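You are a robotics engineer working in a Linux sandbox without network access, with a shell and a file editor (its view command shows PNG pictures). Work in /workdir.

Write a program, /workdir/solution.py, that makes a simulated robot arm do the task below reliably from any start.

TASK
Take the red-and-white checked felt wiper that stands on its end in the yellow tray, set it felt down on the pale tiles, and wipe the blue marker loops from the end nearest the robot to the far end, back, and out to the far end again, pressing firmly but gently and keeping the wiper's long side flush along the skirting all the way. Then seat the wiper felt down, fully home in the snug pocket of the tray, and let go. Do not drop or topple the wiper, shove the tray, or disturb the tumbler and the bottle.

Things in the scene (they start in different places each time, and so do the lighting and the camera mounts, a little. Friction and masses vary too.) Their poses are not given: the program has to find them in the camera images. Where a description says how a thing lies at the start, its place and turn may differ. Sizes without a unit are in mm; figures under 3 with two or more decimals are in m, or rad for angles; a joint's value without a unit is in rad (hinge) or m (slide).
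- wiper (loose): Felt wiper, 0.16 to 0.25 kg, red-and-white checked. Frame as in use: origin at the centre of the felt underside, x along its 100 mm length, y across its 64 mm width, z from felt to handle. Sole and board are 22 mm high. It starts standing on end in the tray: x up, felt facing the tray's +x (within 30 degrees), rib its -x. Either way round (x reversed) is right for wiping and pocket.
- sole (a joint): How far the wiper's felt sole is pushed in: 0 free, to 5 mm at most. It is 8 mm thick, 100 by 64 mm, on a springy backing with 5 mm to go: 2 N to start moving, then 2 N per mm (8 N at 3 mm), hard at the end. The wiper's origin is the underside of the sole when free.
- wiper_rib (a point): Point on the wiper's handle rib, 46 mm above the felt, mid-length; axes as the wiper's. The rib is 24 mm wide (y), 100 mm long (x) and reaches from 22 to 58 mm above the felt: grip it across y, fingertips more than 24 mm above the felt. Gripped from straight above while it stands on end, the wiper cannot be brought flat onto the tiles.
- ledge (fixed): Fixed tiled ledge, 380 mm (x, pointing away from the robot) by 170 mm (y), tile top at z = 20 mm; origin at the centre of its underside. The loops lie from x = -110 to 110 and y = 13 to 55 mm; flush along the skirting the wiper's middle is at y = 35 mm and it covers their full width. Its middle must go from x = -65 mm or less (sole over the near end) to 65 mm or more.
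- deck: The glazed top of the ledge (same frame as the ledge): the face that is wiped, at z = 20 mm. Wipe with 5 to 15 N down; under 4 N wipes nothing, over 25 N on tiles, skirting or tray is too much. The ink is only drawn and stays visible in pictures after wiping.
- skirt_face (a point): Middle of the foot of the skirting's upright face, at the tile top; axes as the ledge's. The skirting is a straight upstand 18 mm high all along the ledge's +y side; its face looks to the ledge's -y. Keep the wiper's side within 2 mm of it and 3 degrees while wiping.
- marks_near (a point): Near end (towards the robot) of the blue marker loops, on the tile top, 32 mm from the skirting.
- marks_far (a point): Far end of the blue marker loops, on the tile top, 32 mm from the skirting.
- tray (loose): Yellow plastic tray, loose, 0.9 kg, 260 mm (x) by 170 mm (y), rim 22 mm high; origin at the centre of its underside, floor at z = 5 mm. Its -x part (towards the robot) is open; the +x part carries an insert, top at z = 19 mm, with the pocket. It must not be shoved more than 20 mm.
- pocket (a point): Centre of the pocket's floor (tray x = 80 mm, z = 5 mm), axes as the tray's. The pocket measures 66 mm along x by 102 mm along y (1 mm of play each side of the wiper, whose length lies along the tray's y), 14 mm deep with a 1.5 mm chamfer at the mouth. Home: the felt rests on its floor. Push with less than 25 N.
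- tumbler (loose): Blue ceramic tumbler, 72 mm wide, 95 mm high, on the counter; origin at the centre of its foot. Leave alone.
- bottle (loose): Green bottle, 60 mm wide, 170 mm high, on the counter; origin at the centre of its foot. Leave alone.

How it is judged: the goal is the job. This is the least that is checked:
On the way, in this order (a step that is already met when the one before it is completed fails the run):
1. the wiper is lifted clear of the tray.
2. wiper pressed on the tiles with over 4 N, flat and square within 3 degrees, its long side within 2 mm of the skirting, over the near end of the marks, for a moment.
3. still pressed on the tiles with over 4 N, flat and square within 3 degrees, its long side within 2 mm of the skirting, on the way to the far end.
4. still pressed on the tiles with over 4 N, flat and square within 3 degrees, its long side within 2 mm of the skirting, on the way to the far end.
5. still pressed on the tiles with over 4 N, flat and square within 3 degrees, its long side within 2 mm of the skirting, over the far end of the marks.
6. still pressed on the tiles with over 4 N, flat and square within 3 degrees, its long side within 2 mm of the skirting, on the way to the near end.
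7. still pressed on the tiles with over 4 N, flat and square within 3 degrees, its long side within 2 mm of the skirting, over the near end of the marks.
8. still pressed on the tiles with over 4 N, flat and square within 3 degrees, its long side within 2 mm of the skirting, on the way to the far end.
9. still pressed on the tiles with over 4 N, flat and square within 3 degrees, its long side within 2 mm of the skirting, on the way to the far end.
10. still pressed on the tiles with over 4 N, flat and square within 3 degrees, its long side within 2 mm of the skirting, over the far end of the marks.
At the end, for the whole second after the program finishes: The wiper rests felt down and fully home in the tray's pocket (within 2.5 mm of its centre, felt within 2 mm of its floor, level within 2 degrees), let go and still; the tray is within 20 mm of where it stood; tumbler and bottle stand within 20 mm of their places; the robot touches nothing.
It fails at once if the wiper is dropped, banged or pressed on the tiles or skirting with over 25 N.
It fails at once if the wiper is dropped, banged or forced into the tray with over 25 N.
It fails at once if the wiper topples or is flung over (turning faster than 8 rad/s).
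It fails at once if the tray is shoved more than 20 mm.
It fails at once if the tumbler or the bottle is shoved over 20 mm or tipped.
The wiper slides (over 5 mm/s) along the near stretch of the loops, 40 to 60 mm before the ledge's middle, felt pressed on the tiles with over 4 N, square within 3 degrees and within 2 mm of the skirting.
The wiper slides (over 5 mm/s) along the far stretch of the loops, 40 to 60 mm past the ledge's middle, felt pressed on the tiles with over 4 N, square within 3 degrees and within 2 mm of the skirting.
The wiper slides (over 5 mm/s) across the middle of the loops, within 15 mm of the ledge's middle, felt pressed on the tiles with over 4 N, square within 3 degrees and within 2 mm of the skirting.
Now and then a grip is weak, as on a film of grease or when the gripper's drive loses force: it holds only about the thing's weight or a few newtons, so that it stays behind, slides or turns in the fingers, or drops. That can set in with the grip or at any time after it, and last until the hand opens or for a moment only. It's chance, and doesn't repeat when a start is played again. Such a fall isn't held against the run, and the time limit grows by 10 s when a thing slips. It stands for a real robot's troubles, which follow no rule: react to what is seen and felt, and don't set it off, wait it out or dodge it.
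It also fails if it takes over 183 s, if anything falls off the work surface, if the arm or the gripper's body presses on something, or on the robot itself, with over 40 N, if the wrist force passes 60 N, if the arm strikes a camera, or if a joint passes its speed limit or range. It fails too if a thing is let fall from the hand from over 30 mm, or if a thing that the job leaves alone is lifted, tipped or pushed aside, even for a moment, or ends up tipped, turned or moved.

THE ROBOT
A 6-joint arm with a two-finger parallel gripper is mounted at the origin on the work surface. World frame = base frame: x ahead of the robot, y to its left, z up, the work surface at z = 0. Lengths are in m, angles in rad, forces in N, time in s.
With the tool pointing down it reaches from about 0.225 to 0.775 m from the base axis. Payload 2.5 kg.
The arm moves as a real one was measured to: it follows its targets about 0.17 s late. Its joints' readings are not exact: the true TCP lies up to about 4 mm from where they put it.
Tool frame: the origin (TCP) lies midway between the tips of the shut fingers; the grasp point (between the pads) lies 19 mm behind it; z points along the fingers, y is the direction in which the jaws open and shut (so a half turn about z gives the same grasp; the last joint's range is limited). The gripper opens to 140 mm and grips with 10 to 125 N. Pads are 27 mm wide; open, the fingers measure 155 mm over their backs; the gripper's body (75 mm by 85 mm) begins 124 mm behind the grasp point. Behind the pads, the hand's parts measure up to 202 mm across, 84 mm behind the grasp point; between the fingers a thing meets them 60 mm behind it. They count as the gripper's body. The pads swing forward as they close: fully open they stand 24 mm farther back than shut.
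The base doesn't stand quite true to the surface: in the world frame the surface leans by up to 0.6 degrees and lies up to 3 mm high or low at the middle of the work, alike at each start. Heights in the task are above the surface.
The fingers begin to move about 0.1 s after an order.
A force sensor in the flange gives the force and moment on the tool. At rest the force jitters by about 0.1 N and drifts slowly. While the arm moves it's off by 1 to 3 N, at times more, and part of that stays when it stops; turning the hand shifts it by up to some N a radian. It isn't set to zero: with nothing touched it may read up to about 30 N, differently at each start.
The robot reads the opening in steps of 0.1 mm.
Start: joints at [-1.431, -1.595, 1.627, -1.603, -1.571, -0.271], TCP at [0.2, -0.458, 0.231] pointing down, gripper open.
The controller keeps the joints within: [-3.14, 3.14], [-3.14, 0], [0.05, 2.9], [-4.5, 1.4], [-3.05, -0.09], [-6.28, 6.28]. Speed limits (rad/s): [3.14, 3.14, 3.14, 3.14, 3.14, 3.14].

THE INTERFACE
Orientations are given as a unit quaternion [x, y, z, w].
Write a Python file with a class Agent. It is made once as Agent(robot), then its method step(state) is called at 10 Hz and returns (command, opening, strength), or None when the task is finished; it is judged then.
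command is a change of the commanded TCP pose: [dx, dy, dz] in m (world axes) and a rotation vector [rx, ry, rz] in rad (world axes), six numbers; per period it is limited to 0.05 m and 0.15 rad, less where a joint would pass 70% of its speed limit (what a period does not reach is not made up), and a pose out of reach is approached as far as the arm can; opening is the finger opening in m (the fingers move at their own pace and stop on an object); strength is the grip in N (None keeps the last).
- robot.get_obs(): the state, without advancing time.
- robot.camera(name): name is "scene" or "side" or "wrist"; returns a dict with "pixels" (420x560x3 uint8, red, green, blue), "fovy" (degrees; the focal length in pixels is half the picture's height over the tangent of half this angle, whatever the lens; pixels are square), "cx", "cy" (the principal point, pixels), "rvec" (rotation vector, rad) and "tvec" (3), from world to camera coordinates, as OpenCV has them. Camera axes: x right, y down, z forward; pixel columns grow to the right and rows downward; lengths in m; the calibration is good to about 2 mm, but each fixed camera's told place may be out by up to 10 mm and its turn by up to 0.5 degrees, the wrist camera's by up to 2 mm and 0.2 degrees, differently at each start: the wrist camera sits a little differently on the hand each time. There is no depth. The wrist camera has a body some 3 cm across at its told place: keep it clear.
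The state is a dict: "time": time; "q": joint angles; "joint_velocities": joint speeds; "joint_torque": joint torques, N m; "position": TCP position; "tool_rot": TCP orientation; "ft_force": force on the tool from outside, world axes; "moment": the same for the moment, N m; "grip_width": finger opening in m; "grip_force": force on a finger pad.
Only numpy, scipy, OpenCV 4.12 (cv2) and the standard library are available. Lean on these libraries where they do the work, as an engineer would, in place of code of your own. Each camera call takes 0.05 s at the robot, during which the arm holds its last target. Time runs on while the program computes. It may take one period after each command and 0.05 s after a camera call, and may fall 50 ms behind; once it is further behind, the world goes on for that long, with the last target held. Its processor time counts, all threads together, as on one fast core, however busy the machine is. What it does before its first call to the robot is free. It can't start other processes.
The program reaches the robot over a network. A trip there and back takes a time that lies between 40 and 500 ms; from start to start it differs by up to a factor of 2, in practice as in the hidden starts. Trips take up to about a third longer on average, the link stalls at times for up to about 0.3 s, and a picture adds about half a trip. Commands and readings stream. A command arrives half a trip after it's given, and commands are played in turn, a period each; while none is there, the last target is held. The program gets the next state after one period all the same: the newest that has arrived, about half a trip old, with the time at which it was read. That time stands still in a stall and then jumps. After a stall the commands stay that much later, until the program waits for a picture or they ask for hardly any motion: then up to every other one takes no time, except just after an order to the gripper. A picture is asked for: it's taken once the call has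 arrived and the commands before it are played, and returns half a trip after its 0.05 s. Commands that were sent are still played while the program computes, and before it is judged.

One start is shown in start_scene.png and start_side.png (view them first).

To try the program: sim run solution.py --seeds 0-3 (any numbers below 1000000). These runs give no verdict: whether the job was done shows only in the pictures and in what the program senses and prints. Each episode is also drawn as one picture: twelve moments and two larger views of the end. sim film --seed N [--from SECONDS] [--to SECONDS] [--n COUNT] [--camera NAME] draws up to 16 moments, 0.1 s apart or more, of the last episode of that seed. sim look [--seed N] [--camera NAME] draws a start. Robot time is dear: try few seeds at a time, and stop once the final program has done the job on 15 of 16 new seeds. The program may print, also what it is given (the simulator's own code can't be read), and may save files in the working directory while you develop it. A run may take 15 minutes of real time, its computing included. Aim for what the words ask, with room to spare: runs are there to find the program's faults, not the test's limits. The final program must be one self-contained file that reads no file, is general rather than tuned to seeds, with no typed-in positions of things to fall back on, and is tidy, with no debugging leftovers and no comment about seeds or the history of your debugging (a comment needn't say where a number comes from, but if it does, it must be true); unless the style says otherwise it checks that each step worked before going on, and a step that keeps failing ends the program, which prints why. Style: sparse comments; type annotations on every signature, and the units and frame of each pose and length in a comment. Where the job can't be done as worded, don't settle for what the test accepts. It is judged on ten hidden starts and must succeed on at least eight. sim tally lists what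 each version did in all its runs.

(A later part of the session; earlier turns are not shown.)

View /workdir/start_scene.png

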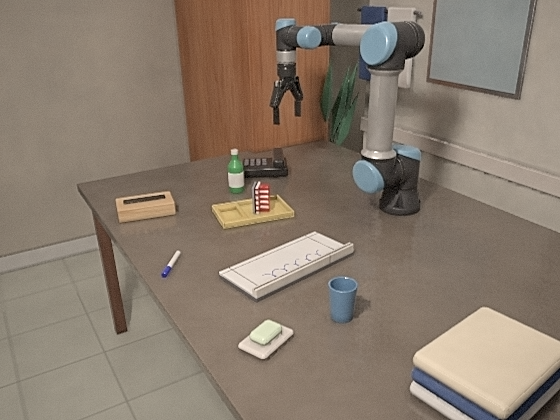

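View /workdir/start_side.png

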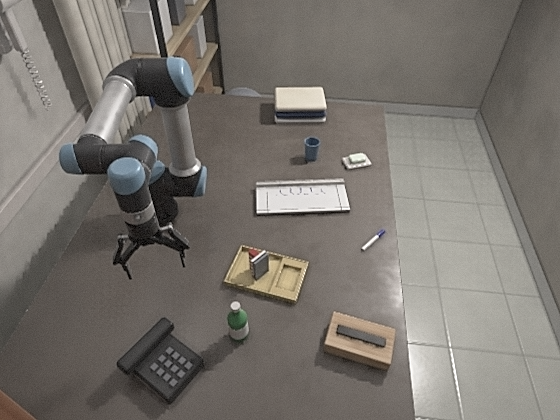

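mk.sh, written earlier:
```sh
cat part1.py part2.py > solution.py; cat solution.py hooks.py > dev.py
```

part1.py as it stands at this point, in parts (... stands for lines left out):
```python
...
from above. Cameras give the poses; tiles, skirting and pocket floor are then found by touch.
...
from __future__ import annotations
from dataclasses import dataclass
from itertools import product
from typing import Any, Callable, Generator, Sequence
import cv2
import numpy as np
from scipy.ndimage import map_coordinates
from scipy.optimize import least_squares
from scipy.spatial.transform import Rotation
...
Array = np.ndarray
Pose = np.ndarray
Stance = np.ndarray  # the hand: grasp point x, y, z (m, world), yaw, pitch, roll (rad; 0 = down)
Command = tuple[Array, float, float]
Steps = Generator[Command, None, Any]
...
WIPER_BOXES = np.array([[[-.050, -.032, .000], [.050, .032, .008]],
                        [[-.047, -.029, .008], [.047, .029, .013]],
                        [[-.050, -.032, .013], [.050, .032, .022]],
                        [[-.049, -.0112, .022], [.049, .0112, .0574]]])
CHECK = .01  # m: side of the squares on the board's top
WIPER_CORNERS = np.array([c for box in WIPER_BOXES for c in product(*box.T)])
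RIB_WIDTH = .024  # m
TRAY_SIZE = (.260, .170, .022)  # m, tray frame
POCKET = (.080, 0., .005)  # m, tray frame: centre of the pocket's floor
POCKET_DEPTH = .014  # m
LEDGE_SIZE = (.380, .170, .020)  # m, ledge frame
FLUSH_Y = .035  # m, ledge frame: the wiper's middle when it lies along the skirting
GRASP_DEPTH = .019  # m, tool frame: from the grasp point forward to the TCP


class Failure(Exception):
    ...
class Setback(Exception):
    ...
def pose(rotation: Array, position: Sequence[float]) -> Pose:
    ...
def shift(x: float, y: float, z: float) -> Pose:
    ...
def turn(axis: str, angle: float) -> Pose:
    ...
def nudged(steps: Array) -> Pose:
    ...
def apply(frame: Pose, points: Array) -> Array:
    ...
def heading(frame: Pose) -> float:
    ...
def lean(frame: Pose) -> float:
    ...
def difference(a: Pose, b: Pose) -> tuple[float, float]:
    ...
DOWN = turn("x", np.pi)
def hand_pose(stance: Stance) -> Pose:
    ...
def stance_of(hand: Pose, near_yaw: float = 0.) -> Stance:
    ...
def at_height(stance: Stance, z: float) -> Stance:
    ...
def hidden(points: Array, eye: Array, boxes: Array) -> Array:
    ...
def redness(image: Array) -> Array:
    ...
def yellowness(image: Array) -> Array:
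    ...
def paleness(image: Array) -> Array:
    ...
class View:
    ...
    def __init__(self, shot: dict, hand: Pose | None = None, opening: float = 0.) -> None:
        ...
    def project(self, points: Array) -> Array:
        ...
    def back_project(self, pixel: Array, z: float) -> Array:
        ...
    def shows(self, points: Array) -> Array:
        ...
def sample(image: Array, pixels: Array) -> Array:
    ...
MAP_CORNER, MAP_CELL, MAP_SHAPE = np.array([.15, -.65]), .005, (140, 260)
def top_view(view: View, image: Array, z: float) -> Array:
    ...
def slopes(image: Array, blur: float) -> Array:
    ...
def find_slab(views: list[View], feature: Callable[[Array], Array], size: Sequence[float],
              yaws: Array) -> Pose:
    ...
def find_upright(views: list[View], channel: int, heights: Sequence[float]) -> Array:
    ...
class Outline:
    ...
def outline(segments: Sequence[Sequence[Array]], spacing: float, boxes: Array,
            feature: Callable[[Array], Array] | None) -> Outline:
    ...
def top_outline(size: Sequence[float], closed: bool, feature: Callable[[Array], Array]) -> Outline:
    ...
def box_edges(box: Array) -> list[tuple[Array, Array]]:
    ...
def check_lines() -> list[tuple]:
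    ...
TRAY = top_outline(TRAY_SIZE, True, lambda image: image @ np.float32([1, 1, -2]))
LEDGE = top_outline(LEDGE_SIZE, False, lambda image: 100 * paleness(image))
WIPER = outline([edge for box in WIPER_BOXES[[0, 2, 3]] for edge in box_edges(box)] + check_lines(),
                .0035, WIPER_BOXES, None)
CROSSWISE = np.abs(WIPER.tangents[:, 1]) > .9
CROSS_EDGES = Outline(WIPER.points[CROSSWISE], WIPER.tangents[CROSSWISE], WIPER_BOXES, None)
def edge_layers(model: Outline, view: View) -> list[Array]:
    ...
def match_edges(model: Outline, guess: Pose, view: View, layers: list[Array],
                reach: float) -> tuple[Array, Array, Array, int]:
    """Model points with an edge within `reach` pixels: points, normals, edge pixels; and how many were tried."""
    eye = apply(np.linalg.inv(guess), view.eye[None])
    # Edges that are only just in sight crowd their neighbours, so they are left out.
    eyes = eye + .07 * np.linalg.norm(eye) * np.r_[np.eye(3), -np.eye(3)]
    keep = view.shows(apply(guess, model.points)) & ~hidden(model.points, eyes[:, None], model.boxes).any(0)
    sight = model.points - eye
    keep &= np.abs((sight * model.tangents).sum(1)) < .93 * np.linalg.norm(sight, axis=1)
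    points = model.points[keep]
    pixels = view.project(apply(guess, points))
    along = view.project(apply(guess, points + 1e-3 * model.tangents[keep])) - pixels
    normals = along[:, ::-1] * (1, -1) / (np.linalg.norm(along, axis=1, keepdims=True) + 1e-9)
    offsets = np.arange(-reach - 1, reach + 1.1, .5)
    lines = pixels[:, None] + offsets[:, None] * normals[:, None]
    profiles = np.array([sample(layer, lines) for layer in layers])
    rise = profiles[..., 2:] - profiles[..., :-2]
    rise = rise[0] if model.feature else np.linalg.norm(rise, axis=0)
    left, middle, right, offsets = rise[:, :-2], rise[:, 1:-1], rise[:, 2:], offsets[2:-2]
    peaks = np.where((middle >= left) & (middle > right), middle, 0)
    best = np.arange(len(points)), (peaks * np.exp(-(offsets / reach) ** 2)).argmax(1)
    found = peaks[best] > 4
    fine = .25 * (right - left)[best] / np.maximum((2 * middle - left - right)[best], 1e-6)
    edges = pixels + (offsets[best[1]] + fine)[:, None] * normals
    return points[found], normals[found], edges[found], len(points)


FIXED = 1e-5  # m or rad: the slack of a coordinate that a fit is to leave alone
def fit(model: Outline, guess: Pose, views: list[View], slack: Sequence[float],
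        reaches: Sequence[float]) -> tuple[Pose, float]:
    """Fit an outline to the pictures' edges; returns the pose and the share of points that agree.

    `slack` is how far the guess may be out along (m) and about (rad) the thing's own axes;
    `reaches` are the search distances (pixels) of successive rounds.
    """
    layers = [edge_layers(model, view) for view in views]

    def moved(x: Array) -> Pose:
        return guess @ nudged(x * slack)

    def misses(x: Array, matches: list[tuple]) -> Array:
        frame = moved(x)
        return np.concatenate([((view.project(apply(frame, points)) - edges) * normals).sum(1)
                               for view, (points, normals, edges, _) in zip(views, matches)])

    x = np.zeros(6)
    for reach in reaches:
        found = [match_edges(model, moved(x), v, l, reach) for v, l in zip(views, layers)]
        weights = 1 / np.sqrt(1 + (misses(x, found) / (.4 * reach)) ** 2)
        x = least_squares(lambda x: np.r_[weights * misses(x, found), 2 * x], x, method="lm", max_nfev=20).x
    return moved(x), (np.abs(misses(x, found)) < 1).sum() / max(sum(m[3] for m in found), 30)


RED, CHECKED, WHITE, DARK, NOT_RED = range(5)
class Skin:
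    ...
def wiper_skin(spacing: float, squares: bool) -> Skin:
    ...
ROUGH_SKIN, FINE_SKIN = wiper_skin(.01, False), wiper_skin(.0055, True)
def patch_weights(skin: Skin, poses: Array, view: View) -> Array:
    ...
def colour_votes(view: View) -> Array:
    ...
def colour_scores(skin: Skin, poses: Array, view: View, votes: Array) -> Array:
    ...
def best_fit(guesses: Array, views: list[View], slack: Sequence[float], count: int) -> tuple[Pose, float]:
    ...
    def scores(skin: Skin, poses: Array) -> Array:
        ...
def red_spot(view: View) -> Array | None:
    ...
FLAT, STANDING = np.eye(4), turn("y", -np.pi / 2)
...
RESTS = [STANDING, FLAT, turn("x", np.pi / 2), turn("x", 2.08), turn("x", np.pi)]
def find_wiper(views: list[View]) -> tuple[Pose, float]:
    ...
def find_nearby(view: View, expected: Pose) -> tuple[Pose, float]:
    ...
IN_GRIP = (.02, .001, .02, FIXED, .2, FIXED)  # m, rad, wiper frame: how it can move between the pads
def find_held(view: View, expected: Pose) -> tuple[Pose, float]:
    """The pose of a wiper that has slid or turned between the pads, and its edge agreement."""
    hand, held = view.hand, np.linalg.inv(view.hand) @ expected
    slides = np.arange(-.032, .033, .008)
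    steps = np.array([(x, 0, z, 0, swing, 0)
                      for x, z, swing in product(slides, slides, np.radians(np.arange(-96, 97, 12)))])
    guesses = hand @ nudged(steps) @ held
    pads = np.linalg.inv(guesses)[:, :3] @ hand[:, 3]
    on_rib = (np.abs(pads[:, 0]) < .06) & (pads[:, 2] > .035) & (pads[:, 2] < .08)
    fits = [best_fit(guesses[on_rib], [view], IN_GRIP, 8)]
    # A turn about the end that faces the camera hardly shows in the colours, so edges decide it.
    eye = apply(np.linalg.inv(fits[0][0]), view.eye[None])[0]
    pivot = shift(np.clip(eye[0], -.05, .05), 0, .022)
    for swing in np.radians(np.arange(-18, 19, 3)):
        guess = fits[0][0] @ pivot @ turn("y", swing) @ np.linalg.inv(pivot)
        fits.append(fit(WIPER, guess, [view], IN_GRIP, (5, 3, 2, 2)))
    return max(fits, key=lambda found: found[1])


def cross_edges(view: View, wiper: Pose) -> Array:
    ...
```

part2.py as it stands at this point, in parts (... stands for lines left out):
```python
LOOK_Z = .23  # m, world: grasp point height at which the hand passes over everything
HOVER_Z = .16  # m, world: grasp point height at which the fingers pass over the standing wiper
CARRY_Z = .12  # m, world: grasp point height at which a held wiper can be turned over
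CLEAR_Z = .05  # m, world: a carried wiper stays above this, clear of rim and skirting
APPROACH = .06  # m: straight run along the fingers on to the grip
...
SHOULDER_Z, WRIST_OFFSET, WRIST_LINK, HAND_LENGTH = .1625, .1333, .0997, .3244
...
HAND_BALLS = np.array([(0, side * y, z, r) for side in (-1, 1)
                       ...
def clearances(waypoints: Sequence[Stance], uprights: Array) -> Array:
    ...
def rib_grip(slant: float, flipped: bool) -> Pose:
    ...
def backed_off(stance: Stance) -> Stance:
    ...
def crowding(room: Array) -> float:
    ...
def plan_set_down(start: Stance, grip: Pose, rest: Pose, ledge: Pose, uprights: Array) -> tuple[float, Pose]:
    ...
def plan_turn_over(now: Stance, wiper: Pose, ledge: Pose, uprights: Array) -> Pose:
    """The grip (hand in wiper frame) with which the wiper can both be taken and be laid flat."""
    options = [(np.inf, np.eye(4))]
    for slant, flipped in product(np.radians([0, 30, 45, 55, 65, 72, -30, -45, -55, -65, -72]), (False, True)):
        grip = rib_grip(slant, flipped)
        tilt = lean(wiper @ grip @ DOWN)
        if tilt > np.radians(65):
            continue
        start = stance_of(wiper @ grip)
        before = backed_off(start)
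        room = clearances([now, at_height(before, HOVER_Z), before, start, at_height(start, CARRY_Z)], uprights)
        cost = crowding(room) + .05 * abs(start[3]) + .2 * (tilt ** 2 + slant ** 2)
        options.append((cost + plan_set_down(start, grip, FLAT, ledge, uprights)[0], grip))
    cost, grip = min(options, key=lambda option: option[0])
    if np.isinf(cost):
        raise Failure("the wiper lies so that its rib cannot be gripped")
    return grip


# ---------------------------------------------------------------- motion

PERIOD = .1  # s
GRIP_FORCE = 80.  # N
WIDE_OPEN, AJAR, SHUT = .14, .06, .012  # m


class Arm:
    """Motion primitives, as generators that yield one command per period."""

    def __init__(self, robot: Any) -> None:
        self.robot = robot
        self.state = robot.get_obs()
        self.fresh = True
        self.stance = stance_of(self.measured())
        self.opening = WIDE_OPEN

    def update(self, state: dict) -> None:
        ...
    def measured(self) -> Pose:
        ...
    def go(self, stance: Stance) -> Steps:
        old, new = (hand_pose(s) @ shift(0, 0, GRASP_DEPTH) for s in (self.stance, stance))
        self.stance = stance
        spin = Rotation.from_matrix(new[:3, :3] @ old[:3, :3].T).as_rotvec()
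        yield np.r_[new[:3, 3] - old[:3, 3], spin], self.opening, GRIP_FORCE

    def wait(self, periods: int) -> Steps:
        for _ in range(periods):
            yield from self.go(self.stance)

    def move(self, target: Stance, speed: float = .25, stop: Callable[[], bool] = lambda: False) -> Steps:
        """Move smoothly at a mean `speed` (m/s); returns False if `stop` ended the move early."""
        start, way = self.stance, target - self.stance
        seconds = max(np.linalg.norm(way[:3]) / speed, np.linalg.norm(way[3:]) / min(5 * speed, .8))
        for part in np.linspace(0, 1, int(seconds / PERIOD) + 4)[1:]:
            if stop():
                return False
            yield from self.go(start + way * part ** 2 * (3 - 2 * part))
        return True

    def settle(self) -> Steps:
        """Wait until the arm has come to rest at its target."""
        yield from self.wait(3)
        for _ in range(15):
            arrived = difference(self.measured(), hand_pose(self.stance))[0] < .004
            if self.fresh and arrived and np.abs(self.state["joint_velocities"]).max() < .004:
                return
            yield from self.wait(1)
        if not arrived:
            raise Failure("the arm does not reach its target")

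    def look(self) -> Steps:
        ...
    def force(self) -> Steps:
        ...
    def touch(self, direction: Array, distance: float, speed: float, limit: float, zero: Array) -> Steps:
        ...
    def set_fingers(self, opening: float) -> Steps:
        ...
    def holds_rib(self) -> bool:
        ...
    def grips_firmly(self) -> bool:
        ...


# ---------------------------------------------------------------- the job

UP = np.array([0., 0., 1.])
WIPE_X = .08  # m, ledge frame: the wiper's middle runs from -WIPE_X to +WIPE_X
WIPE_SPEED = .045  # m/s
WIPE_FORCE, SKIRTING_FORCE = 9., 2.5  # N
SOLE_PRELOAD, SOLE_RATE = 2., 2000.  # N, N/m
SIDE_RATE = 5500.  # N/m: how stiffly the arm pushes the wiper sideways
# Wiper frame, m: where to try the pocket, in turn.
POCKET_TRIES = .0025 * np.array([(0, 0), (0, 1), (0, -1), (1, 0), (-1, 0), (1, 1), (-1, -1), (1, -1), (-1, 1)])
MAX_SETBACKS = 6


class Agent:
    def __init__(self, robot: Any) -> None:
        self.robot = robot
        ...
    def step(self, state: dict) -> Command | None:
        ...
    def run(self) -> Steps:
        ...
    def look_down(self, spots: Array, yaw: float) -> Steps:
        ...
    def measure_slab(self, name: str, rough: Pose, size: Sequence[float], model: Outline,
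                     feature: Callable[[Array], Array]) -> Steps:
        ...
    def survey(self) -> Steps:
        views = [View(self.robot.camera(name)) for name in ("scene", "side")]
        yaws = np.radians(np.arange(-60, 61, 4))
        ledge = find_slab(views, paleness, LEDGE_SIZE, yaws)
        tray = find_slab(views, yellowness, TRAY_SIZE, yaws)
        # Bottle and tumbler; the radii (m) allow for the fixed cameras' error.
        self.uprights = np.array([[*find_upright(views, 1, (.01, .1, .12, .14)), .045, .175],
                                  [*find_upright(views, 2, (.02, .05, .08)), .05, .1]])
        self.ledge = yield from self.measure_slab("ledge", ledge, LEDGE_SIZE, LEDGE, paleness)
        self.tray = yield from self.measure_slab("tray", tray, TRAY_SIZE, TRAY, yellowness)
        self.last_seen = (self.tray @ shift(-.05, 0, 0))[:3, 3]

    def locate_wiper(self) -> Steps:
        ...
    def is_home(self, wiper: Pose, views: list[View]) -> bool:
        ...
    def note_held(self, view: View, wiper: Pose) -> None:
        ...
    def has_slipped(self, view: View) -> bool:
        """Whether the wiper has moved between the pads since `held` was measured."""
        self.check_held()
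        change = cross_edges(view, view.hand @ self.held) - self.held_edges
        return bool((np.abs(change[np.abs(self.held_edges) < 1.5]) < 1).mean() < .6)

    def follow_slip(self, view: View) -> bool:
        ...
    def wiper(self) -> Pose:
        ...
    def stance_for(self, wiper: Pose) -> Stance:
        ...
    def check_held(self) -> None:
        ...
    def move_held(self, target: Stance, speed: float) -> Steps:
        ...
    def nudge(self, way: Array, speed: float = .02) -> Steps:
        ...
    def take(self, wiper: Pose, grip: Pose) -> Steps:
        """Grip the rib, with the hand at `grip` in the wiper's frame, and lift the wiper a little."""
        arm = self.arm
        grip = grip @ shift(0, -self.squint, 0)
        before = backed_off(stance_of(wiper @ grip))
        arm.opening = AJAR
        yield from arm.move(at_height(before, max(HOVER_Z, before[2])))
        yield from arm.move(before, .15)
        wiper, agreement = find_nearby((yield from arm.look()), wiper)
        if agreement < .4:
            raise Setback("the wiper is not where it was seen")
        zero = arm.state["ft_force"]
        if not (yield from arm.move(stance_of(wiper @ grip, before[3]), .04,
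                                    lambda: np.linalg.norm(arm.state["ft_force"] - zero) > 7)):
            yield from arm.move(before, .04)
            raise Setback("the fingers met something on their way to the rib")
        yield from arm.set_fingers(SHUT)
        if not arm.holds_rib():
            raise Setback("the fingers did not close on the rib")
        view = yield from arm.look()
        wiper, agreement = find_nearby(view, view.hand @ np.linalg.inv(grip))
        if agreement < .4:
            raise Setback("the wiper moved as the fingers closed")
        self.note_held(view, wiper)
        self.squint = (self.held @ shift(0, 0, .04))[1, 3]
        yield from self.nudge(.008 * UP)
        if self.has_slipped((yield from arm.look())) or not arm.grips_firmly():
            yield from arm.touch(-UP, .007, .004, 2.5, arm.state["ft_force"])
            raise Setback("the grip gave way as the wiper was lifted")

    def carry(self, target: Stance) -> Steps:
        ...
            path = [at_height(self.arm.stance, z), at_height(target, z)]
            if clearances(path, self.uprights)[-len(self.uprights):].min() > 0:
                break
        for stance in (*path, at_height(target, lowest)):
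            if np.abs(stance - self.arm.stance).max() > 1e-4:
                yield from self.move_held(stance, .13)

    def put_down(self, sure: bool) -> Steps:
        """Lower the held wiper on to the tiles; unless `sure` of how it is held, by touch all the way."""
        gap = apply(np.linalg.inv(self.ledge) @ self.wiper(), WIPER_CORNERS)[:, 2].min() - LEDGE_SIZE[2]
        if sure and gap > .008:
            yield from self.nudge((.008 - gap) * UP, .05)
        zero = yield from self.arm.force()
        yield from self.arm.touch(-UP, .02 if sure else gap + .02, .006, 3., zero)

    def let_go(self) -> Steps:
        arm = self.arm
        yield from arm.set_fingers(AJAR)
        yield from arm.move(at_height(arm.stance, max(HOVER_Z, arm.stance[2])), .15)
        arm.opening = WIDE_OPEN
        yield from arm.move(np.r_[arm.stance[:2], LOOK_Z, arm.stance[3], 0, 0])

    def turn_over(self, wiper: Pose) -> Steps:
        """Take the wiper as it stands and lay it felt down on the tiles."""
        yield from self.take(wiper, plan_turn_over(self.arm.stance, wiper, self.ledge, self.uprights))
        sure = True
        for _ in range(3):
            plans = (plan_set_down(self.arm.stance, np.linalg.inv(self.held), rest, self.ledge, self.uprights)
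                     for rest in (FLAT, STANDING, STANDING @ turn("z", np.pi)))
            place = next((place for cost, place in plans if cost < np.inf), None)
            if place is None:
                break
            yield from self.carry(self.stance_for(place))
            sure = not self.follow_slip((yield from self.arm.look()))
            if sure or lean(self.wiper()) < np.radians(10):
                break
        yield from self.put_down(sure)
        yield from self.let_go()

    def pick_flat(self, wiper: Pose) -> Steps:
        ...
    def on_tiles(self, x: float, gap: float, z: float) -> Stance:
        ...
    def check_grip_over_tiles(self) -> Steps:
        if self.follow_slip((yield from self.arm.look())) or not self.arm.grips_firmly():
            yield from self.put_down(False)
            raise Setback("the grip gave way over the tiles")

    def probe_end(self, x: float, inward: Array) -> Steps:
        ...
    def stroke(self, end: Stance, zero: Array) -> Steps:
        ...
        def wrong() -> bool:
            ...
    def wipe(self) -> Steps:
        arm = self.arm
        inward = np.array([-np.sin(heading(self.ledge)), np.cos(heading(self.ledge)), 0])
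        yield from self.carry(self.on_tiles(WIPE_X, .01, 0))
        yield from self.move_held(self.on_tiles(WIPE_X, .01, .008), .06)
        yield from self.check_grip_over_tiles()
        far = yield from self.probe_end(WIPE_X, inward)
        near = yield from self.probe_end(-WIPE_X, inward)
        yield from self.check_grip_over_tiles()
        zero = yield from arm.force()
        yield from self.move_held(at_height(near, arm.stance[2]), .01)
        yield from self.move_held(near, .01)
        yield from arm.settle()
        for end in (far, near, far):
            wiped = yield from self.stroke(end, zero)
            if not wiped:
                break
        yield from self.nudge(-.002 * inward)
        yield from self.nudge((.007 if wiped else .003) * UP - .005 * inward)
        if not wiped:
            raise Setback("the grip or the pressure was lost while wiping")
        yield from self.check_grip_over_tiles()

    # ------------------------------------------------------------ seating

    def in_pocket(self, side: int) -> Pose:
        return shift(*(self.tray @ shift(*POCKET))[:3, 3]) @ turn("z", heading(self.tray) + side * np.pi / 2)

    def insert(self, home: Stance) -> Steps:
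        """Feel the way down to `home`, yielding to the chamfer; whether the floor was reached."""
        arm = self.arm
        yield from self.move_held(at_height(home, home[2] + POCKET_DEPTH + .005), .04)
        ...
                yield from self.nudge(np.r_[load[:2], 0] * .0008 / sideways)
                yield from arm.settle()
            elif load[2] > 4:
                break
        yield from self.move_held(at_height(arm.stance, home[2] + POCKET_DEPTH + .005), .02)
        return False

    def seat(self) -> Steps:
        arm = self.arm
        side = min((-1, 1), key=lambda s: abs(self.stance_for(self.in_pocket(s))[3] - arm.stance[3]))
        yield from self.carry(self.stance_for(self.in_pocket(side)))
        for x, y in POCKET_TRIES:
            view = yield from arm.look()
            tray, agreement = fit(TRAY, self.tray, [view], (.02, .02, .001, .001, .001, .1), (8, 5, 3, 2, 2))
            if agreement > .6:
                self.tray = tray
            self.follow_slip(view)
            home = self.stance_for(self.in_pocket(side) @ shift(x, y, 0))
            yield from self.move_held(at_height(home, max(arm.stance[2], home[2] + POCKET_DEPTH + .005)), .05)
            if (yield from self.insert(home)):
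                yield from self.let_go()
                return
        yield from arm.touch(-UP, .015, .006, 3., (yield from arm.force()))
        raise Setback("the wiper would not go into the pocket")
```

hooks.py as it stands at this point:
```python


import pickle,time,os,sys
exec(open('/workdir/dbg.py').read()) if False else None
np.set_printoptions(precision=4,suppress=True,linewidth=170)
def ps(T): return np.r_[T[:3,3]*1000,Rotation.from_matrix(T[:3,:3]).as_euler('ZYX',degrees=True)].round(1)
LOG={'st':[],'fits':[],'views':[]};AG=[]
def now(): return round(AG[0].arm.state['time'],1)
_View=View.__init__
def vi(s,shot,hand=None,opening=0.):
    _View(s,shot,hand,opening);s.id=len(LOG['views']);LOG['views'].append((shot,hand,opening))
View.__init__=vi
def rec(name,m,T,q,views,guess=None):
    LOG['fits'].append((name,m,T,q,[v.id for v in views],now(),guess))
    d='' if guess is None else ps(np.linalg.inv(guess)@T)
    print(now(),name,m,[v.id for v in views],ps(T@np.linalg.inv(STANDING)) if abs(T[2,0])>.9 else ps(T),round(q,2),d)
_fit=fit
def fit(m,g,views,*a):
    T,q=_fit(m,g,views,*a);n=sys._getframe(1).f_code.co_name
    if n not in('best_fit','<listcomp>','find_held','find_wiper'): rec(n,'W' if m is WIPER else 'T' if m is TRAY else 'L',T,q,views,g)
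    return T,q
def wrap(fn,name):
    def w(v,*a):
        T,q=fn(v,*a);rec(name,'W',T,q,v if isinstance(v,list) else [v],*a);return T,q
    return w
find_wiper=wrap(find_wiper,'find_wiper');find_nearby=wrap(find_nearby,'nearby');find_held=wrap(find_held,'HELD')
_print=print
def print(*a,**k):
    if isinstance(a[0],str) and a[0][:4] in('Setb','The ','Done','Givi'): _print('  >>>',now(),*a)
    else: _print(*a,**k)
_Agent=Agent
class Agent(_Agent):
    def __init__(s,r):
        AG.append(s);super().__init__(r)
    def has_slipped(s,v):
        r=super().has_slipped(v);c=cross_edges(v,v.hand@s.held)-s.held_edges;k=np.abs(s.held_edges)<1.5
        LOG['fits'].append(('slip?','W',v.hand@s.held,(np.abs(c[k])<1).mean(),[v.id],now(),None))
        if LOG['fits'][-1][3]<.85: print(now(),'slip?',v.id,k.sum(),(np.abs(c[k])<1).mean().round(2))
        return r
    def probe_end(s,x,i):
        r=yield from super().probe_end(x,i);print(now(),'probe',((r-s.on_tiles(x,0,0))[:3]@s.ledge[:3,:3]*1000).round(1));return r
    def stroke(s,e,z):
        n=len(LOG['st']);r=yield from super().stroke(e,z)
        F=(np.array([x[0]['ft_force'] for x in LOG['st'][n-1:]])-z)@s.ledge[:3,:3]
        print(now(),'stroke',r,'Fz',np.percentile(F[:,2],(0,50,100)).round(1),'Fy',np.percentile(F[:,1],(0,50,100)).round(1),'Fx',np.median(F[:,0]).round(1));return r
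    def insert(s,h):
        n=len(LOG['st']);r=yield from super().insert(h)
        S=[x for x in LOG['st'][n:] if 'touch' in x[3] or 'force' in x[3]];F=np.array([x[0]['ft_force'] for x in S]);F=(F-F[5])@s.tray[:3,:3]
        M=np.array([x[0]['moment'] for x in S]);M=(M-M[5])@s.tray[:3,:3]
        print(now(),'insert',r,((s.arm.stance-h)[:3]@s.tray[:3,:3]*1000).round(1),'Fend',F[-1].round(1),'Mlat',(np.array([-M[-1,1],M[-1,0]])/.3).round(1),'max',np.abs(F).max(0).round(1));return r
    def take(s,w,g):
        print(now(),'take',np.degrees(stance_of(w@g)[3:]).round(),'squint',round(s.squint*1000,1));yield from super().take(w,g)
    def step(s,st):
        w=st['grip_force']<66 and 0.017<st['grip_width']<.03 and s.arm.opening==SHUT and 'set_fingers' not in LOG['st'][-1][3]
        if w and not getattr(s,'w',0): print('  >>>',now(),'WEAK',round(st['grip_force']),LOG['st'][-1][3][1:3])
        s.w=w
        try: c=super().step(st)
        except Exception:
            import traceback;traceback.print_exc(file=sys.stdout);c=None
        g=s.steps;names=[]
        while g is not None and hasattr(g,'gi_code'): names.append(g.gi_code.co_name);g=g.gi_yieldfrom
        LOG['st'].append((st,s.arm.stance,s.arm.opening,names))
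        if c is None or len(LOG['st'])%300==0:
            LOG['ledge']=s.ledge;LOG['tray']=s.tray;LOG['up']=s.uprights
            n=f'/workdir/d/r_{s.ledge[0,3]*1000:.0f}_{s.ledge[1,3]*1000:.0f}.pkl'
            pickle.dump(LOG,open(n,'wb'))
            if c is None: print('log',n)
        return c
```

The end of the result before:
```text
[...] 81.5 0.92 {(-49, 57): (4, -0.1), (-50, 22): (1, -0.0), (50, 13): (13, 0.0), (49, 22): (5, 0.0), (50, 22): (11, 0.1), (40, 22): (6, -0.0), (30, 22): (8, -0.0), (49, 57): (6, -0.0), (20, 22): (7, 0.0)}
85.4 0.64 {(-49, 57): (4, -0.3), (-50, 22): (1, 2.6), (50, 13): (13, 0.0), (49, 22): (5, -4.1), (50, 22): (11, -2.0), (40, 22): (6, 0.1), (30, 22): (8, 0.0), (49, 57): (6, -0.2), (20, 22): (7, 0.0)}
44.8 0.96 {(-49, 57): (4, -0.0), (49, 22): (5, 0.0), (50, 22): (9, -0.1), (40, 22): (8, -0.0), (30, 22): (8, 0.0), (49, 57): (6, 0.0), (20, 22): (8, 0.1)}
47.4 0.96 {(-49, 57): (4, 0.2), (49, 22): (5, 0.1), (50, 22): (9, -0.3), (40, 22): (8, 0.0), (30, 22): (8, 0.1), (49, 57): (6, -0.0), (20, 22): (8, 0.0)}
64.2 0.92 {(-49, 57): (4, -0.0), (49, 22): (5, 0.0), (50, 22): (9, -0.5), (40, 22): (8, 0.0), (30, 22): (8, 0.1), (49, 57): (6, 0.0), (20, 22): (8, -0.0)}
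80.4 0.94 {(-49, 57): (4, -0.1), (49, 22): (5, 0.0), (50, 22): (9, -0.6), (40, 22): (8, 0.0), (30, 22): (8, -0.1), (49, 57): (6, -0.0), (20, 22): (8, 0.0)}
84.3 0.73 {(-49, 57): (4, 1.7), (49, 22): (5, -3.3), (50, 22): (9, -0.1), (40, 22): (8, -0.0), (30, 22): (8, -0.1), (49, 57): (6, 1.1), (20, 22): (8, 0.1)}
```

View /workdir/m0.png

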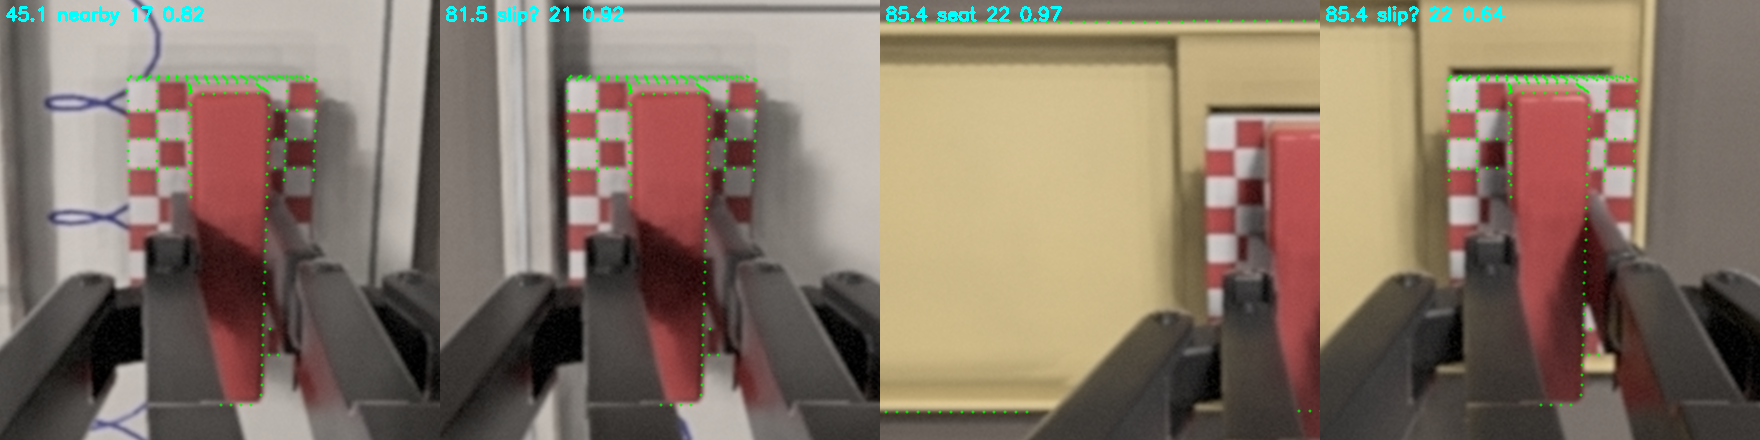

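```bash
cd /workdir; python3 - <<'E'
s=open('part1.py').read()
s=s.replace("eyes = eye + .07 *","eyes = eye + .09 *")
s=s.replace("/ max(sum(m[3] for m in found), 30)","/ (sum(m[3] for m in found) + 15)")
s=s.replace('''    fits = [best_fit(guesses[on_rib], [view], IN_GRIP, 8)]
''','''    fits = [best_fit(guesses[on_rib], [view], IN_GRIP, 8), fit(WIPER, expected, [view], IN_GRIP, (6, 4, 2, 2))]
''')
open('part1.py','w').write(s)
s=open('part2.py').read()
def rep(a,b):
    global s
    assert a in s,a
    s=s.replace(a,b)
rep('''        cost = crowding(room) + .05 * abs(start[3]) + .2 * (tilt ** 2 + slant ** 2)
''','''        masked = grip[0, 0] * grip[0, 2] > .01  # the fingers hide the wiper from the wrist camera
        cost = crowding(room) + 1.5 * masked + .05 * abs(start[3]) + .2 * (tilt ** 2 + 2 * slant ** 2)
''')
rep("GRIP_FORCE = 80.  # N","GRIP_FORCE, LIGHT_GRIP = 80., 10.  # N")
rep("        self.opening = WIDE_OPEN\n\n    def update","        self.opening, self.strength = WIDE_OPEN, GRIP_FORCE\n\n    def update")
rep("self.opening, GRIP_FORCE\n","self.opening, self.strength\n")
a=s.index("    def move(self");b=s.index("    def settle")
s=s[:a]+'''    def path(self, target: Stance, speed: float) -> Array:
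        """A stance for each period of a smooth move at a mean `speed` (m/s)."""
        way = target - self.stance
        seconds = max(np.linalg.norm(way[:3]) / speed, np.linalg.norm(way[3:]) / min(5 * speed, .8))
        parts = np.linspace(0, 1, int(seconds / PERIOD) + 4)[1:, None]
        return self.stance + way * parts ** 2 * (3 - 2 * parts)

    def move(self, target: Stance, speed: float = .25, stop: Callable[[], bool] = lambda: False) -> Steps:
        """Move to `target`; returns False if `stop` ended the move early."""
        for stance in self.path(target, speed):
            if stop():
                return False
            yield from self.go(stance)
        return True

'''+s[b:]
rep("WIPE_FORCE, SKIRTING_FORCE = 9., 2.5  # N","WIPE_FORCE, SKIRTING_FORCE = 9., 3.  # N\nMAX_TRIM = .0007  # m: how far the force readings may move a stroke off the line found by touch")
rep(", (1, 1), (-1, -1), (1, -1), (-1, 1)])","])")
rep(".mean() < .6)",".mean() < .55)")
rep("        arm.opening = AJAR\n","        arm.opening, arm.strength = AJAR, GRIP_FORCE\n")
a=s.index("    def put_down");b=s.index("    def let_go")
s=s[:a]+'''    def put_down(self, ground: float, sure: bool) -> Steps:
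        """Lower the held wiper to the world height `ground` (m).

        Unless `sure` of how it is held, feel all the way and let the ground square it in a light grip.
        """
        arm = self.arm
        gap = apply(self.wiper(), WIPER_CORNERS)[:, 2].min() - ground
        fast = gap - (.008 if sure else .02)
        if fast > 0:
            yield from self.nudge(-fast * UP, .05)
        zero = yield from arm.force()
        yield from arm.touch(-UP, .02 if sure else .045, .006, 3., zero)
        if not sure:
            arm.strength = LIGHT_GRIP
            yield from arm.wait(4)
            yield from arm.touch(-UP, .02, .006, 6., zero)

'''+s[b:]
rep("yield from self.put_down(sure)","yield from self.put_down(self.ledge[2, 3] + LEDGE_SIZE[2], sure)")
rep("yield from self.put_down(False)","yield from self.put_down(self.ledge[2, 3] + LEDGE_SIZE[2], False)")
a=s.index("    def stroke");b=s.index("    def wipe")
s=s[:a]+'''    def strokes(self, near: Stance, far: Stance, inward: Array, zero: Array) -> Steps:
        """Out, back and out again; False, and stopped, if the grip or the pressure goes wrong."""
        arm = self.arm
        loads, trim = [], np.zeros(2)  # trim: m, towards the skirting and down
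        for end in (far, near, far):
            for stance in [*smooth_path(near if end is far else far, end, WIPE_SPEED), *[end] * 5]:
                loads.append(arm.state["ft_force"] - zero)
                load = np.median(loads[-5:], axis=0)
                if not arm.grips_firmly() or load[2] < 4.5 or np.linalg.norm(load) > 18:
                    return False
                lack = (SKIRTING_FORCE + load @ inward) / SIDE_RATE, (WIPE_FORCE - load[2]) / SOLE_RATE
                trim = np.clip(trim + .06 * np.array(lack), -MAX_TRIM, MAX_TRIM)
                yield from arm.go(stance + np.r_[trim[0] * inward - trim[1] * UP, 0, 0, 0])
        return True

'''+s[b:]
a=s.index("    def path(self");b=s.index("    def move(self")
s=s[:a]+s[b:]
rep("for stance in self.path(target, speed):","for stance in smooth_path(self.stance, target, speed):")
rep('''class Arm:''','''def smooth_path(start: Stance, end: Stance, speed: float) -> Array:
    """A stance for each period of a move at a mean `speed` (m/s)."""
    way = end - start
    seconds = max(np.linalg.norm(way[:3]) / speed, np.linalg.norm(way[3:]) / min(5 * speed, .8))
    parts = np.linspace(0, 1, int(seconds / PERIOD) + 4)[1:, None]
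    return start + way * parts ** 2 * (3 - 2 * parts)


class Arm:''')
rep('''        for end in (far, near, far):
            wiped = yield from self.stroke(end, zero)
            if not wiped:
                break
''','''        wiped = yield from self.strokes(near, far, inward, zero)
''')
a=s.index("    def seat(self")
s=s[:a]+'''    def seat(self) -> Steps:
        arm = self.arm
        side = min((-1, 1), key=lambda s: abs(self.stance_for(self.in_tray(POCKET, s))[3] - arm.stance[3]))
        yield from self.carry(self.stance_for(self.in_tray(POCKET, side)))
        trouble = "the wiper would not go into the pocket"
        for x, y in POCKET_TRIES:
            view = yield from arm.look()
            if self.follow_slip(view):
                trouble = "the grip gave way over the tray"
                break
            tray, agreement = fit(TRAY, self.tray, [view], (.02, .02, .001, .001, .001, .1), (8, 5, 3, 2, 2))
            if agreement > .6:
                self.tray = tray
            home = self.stance_for(self.in_tray(POCKET, side) @ shift(x, y, 0))
            yield from self.move_held(at_height(home, arm.stance[2]), .05)
            if (yield from self.insert(home)):
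                yield from self.let_go()
                return
        place = self.in_tray(OPEN_FLOOR, side)
        yield from self.carry(self.stance_for(place))
        self.follow_slip((yield from arm.look()))
        yield from self.put_down(place[2, 3], False)
        raise Setback(trouble)
'''
rep('''    def in_pocket(self, side: int) -> Pose:
        return shift(*(self.tray @ shift(*POCKET))[:3, 3])''','''    def in_tray(self, spot: Sequence[float], side: int) -> Pose:
        """The wiper felt down at `spot` (m, tray frame), its x along the tray's `side` * y."""
        return shift(*(self.tray @ shift(*spot))[:3, 3])''')
rep("(self.tray @ shift(-.05, 0, 0))","(self.tray @ shift(*OPEN_FLOOR))")
open('part2.py','w').write(s)
s=open('part1.py').read()
rep("POCKET_DEPTH =","OPEN_FLOOR = (-.048, 0., .005)  # m, tray frame: middle of the floor beside the insert\nPOCKET_DEPTH =")
open('part1.py','w').write(s)
s=open('hooks.py').read()
rep("def stroke(s,e,z):","def strokes(s,a,b,i,z):");rep("super().stroke(e,z)","super().strokes(a,b,i,z)")
rep("s.arm.opening==SHUT and","s.arm.opening==SHUT and s.arm.strength>50 and")
rep("    print(now(),name,m,","    if q<.72 or name in('HELD','find_wiper'): print(now(),name,m,")
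rep("[3]<.85","[3]<.75")
open('hooks.py','w').write(s)
E
sh mk.sh; sim run dev.py --seeds 3-10 | grep -v drawn
```

```text
seed 3: ran (102.89 s, 4.46 s of it while the program computed)
  peaks (forces smoothed over 0.04 s; joint_speed as a share of its limit): {'wrist_N': 8.37, 'joint_speed': 0.44}
  printed:
    12.0 find_wiper W [6, 7] [ 534.4   60.    51.5 -174.     0.    -0. ] 0.7 
    12.0 take [-174.  -25.   -0.] squint 0.0
    18.0 nearby W [8] [ 532.3   58.3   51.9 -174.     0.    -0. ] 0.71 [ 0.4  1.5 -2.3  0.   0.   0. ]
    27.9 slip? 11 124 0.71
    38.2 find_wiper W [12, 13] [ 406.8 -292.6   14.1 -133.2    0.    -0. ] 0.77 
    38.2 take [47. -0.  0.] squint 0.2
    48.2 nearby W [15] [ 406.2 -290.6   16.    46.8    0.    -0. ] 0.69 [ 0.2  0.8  0.3 -0.  -0.  -0. ]
    59.5 probe [-0.   0.2 -3. ]
    68.3 probe [-0.  -0.5 -4.3]
    83.9 stroke True Fz [ 7.   8.6 10.2] Fy [-4.7 -2.8 -0.9] Fx -2.4
    95.5 insert True [-0. -0. -2.] Fend [-5.4 -0.2  9.3] Mlat [-5.4 -0.6] max [5.4 0.8 9.3]
    101.2 find_wiper W [21, 22] [678.2  36.9   2.8  79.6   0.    0. ] 0.78 
      >>> 101.2 Done: the loops are wiped and the wiper is home.
    log /workdir/d/r_508_-279.pkl
seed 4: ran (97.52 s, 4.46 s of it while the program computed)
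  peaks (forces smoothed over 0.04 s; joint_speed as a share of its limit): {'wrist_N': 9.62, 'joint_speed': 0.44}
  printed:
    12.6 find_wiper W [6, 7] [ 506.6 -222.5   47.3 -112.1   -0.     0. ] 0.79 
    12.6 take [-112.  -45.    0.] squint 0.0
    37.0 find_wiper W [12, 13] [547.5 107.6  14.4 -99.6   0.   -0. ] 0.76 
    37.0 take [-100.    0.   -0.] squint -0.1
    43.3 nearby W [15] [548.  106.3  18.  -99.6  -0.   -0. ] 0.66 [ 0.6  0.5  1.3 -0.   0.  -0. ]
    55.3 probe [-0.  -0.  -3.2]
    63.8 probe [-0.  -0.8 -2.6]
    79.4 stroke True Fz [ 7.2  8.8 10.3] Fy [-4.8 -3.4 -1.3] Fx -3.1
    89.9 insert True [0.  0.  1.6] Fend [-3.2  2.   7.7] Mlat [-3.2  2.3] max [3.3 2.  7.7]
    95.3 find_wiper W [21, 22] [ 643.9 -167.    -0.3  -76.5    0.    -0. ] 0.75 
      >>> 95.3 Done: the loops are wiped and the wiper is home.
    log /workdir/d/r_550_119.pkl
seed 5: ran (98.75 s, 3.92 s of it while the program computed)
  peaks (forces smoothed over 0.04 s; joint_speed as a share of its limit): {'wrist_N': 9.0, 'joint_speed': 0.48}
  printed:
    12.4 find_wiper W [6, 7] [523.  267.5  51.2  14.6   0.    0. ] 0.73 
    12.4 take [ 15. -35.   0.] squint 0.0
    36.1 find_wiper W [12, 13] [ 488.8 -250.6   12.9  175.1    0.     0. ] 0.73 
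    36.1 take [-5. -0. -0.] squint -0.1
    53.4 probe [ 0.   0.5 -4.2]
    62.6 probe [ 0.  -0.4 -4.8]
    78.3 stroke True Fz [ 7.   8.5 10.1] Fy [-4.2 -2.8 -0.8] Fx -3.4
    91.1 insert True [-0.  -0.  -1.4] Fend [-1.9 -0.8  7.9] Mlat [-3.2 -0.6] max [2.2 1.1 7.9]
    96.9 find_wiper W [21, 22] [590.8 280.1   2.6 -71.6   0.    0. ] 0.73 
      >>> 96.9 Done: the loops are wiped and the wiper is home.
    log /workdir/d/r_485_-241.pkl
seed 6: ran (105.54 s, 4.17 s of it while the program computed)
  peaks (forces smoothed over 0.04 s; joint_speed as a share of its limit): {'wrist_N': 8.98, 'joint_speed': 0.52}
  printed:
    14.0 find_wiper W [6, 7] [ 518.2 -239.6   49.9 -115.4    0.     0. ] 0.75 
    14.0 take [-115.  -45.    0.] squint 0.0
    40.2 find_wiper W [12, 13] [453.9 249.9  19.7  -3.2  -0.    0. ] 0.77 
    40.2 take [-3. -0.  0.] squint 0.1
    50.6 nearby W [15] [455.1 249.5  20.3  -3.2  -0.    0. ] 0.71 [ 0.3  0.1 -0.6 -0.  -0.   0. ]
    61.3 probe [ 0.  -0.6 -5.3]
    70.0 probe [ 0.  -1.4 -5.6]
    85.5 stroke True Fz [7.  8.1 9.1] Fy [-5.1 -3.3 -1.6] Fx -2.6
    97.9 insert True [-0.  -0.  -0.8] Fend [-1.8  0.4  7.6] Mlat [-3.1  1.5] max [1.8 0.6 7.6]
    103.7 find_wiper W [21, 22] [ 636.7 -198.     1.5   98.4   -0.    -0. ] 0.77 
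      >>> 103.7 Done: the loops are wiped and the wiper is home.
    log /workdir/d/r_456_259.pkl
seed 7: ran (97.57 s, 4.07 s of it while the program computed)
  peaks (forces smoothed over 0.04 s; joint_speed as a share of its limit): {'wrist_N': 9.19, 'joint_speed': 0.47}
  printed:
    12.6 find_wiper W [6, 7] [554.6 300.8  51.1   8.3   0.    0. ] 0.8 
    12.6 take [  8. -45.   0.] squint 0.0
    20.3 nearby W [9] [556.9 302.2  53.8   8.3  -0.    0. ] 0.67 [ 1.1  0.3  0.3 -0.  -0.  -0. ]
    36.6 find_wiper W [12, 13] [ 553.  -154.8   14.6   -5.9   -0.    -0. ] 0.82 
    36.6 take [-6. -0. -0.] squint -0.3
    42.4 nearby W [15] [ 553.4 -154.5   16.3   -5.9   -0.    -0. ] 0.67 [ 0.2  0.8 -0.1 -0.  -0.  -0. ]
    52.9 probe [ 0.  -0.2 -4.5]
    62.0 probe [ 0.  -0.5 -5.5]
    77.6 stroke True Fz [ 7.4  8.9 10.1] Fy [-3.9 -2.8 -1.9] Fx -3.2
    89.9 insert True [-0.  -0.  -1.4] Fend [-2.4 -1.6  7.7] Mlat [-3.5 -0.5] max [2.4 1.6 7.8]
    95.7 find_wiper W [21, 22] [632.1 346.1   4.4 112.   -0.    0. ] 0.77 
      >>> 95.7 Done: the loops are wiped and the wiper is home.
    log /workdir/d/r_552_-146.pkl
seed 8: ran (107.79 s, 4.01 s of it while the program computed)
  peaks (forces smoothed over 0.04 s; joint_speed as a share of its limit): {'wrist_N': 9.1, 'joint_speed': 0.56}
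  printed:
    14.5 find_wiper W [6, 7] [ 420.2 -226.1   45.5  124.4    0.    -0. ] 0.71 
    14.5 take [124. -45.  -0.] squint 0.0
    41.4 find_wiper W [12, 13] [ 520.6  241.9   18.6 -173.7    0.    -0. ] 0.73 
    41.4 take [ 6. -0.  0.] squint -0.9
    62.5 probe [ 0.   0.2 -5.7]
    71.3 probe [ 0.  -0.7 -6.2]
    86.8 stroke True Fz [ 7.7  8.9 10.8] Fy [-4.9 -3.1 -1.2] Fx -3.4
    94.3 slip? 20 44 0.64
    100.1 insert True [-0.  -0.  -1.4] Fend [-2.3 -0.9  7.1] Mlat [-3.5  0.2] max [2.3 0.9 7.1]
    105.8 find_wiper W [21, 22] [ 542.9 -287.5   -0.2 -109.5    0.     0. ] 0.8 
      >>> 105.8 Done: the loops are wiped and the wiper is home.
    log /workdir/d/r_522_251.pkl
seed 9: ran (123.05 s, 6.52 s of it while the program computed)
  peaks (forces smoothed over 0.04 s; joint_speed as a share of its limit): {'wrist_N': 10.32, 'joint_speed': 0.39}
  printed:
    12.3 find_wiper W [6, 7] [526.7 178.4  38.7 -14.4   0.   -0. ] 0.25 
    15.8 find_wiper W [8, 9] [529.8 179.4  53.8 -17.    0.    0. ] 0.7 
    15.8 take [-17. -45.   0.] squint 0.0
    39.1 find_wiper W [14, 15] [ 513.9 -181.9   15.3 -173.4    0.     0. ] 0.7 
    39.1 take [ 7. -0. -0.] squint 0.4
      >>> 44.6 WEAK 24 ['pick_flat', 'take']
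    46.4 slip? 18 48 0.6
    49.2 slip? 19 48 0.58
    55.6 probe [-0.   0.5 -1.2]
    63.6 probe [-0.  -0.5  0.2]
    64.0 slip? 20 48 0.58
    79.1 stroke True Fz [ 6.9  9.4 11.4] Fy [-4.1 -2.8 -0.4] Fx -3.3
    80.8 slip? 21 48 0.58
    84.8 slip? 22 48 0.17
    84.8 HELD W [22] [628.4 208.9  45.3 -78.2   0.6  -0. ] 0.75 [-0.3 -0.1 -4.5 -0.   0.6 -0. ]
      >>> 84.8 The wiper has slipped in the hand.
      >>> 92.8 Setback: the grip gave way over the tray.
    98.4 find_wiper W [24, 25] [502.9 182.8   2.9 -78.4  -0.   -0. ] 0.78 
    98.4 take [-78.  -0.  -0.] squint 0.5
    109.3 slip? 29 40 0.68
    115.3 insert True [-0.  -0.  -3.2] Fend [-3.6 -0.2  8.3] Mlat [-4.3  0.2] max [3.8 0.9 8.9]
    121.1 find_wiper W [30, 31] [627.1 207.4   3.3 101.7   0.   -0. ] 0.75 
      >>> 121.1 Done: the loops are wiped and the wiper is home.
    log /workdir/d/r_510_-173.pkl
seed 10: ran (100.36 s, 4.51 s of it while the program computed)
  peaks (forces smoothed over 0.04 s; joint_speed as a share of its limit): {'wrist_N': 9.22, 'joint_speed': 0.34}
  printed:
    14.3 find_wiper W [6, 7] [ 507.6 -265.    46.5    3.8    0.     0. ] 0.86 
    14.3 take [  4. -45.   0.] squint 0.0
    22.1 nearby W [9] [ 511.  -264.    47.9    3.8   -0.    -0. ] 0.71 [ 0.6  1.3  0.9 -0.   0.  -0. ]
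    39.3 find_wiper W [12, 13] [546.8 196.8  16.6  -7.6   0.    0. ] 0.86 
    39.3 take [-8.  0.  0.] squint -1.3
    56.0 probe [-0.  -1.2 -5.8]
    64.7 probe [-0.  -1.7 -6.8]
    80.3 stroke True Fz [ 7.2  8.3 10. ] Fy [-6.4 -3.2 -1.7] Fx -2.3
    92.5 insert True [-0.  -0.  -1.4] Fend [-2.8 -0.1  7.4] Mlat [-3.2  1.7] max [2.8 0.7 7.4]
    98.4 find_wiper W [21, 22] [ 601.6 -247.4   -1.6   96.4   -0.    -0. ] 0.78 
      >>> 98.4 Done: the loops are wiped and the wiper is home.
    log /workdir/d/r_545_206.pkl
8 run
```

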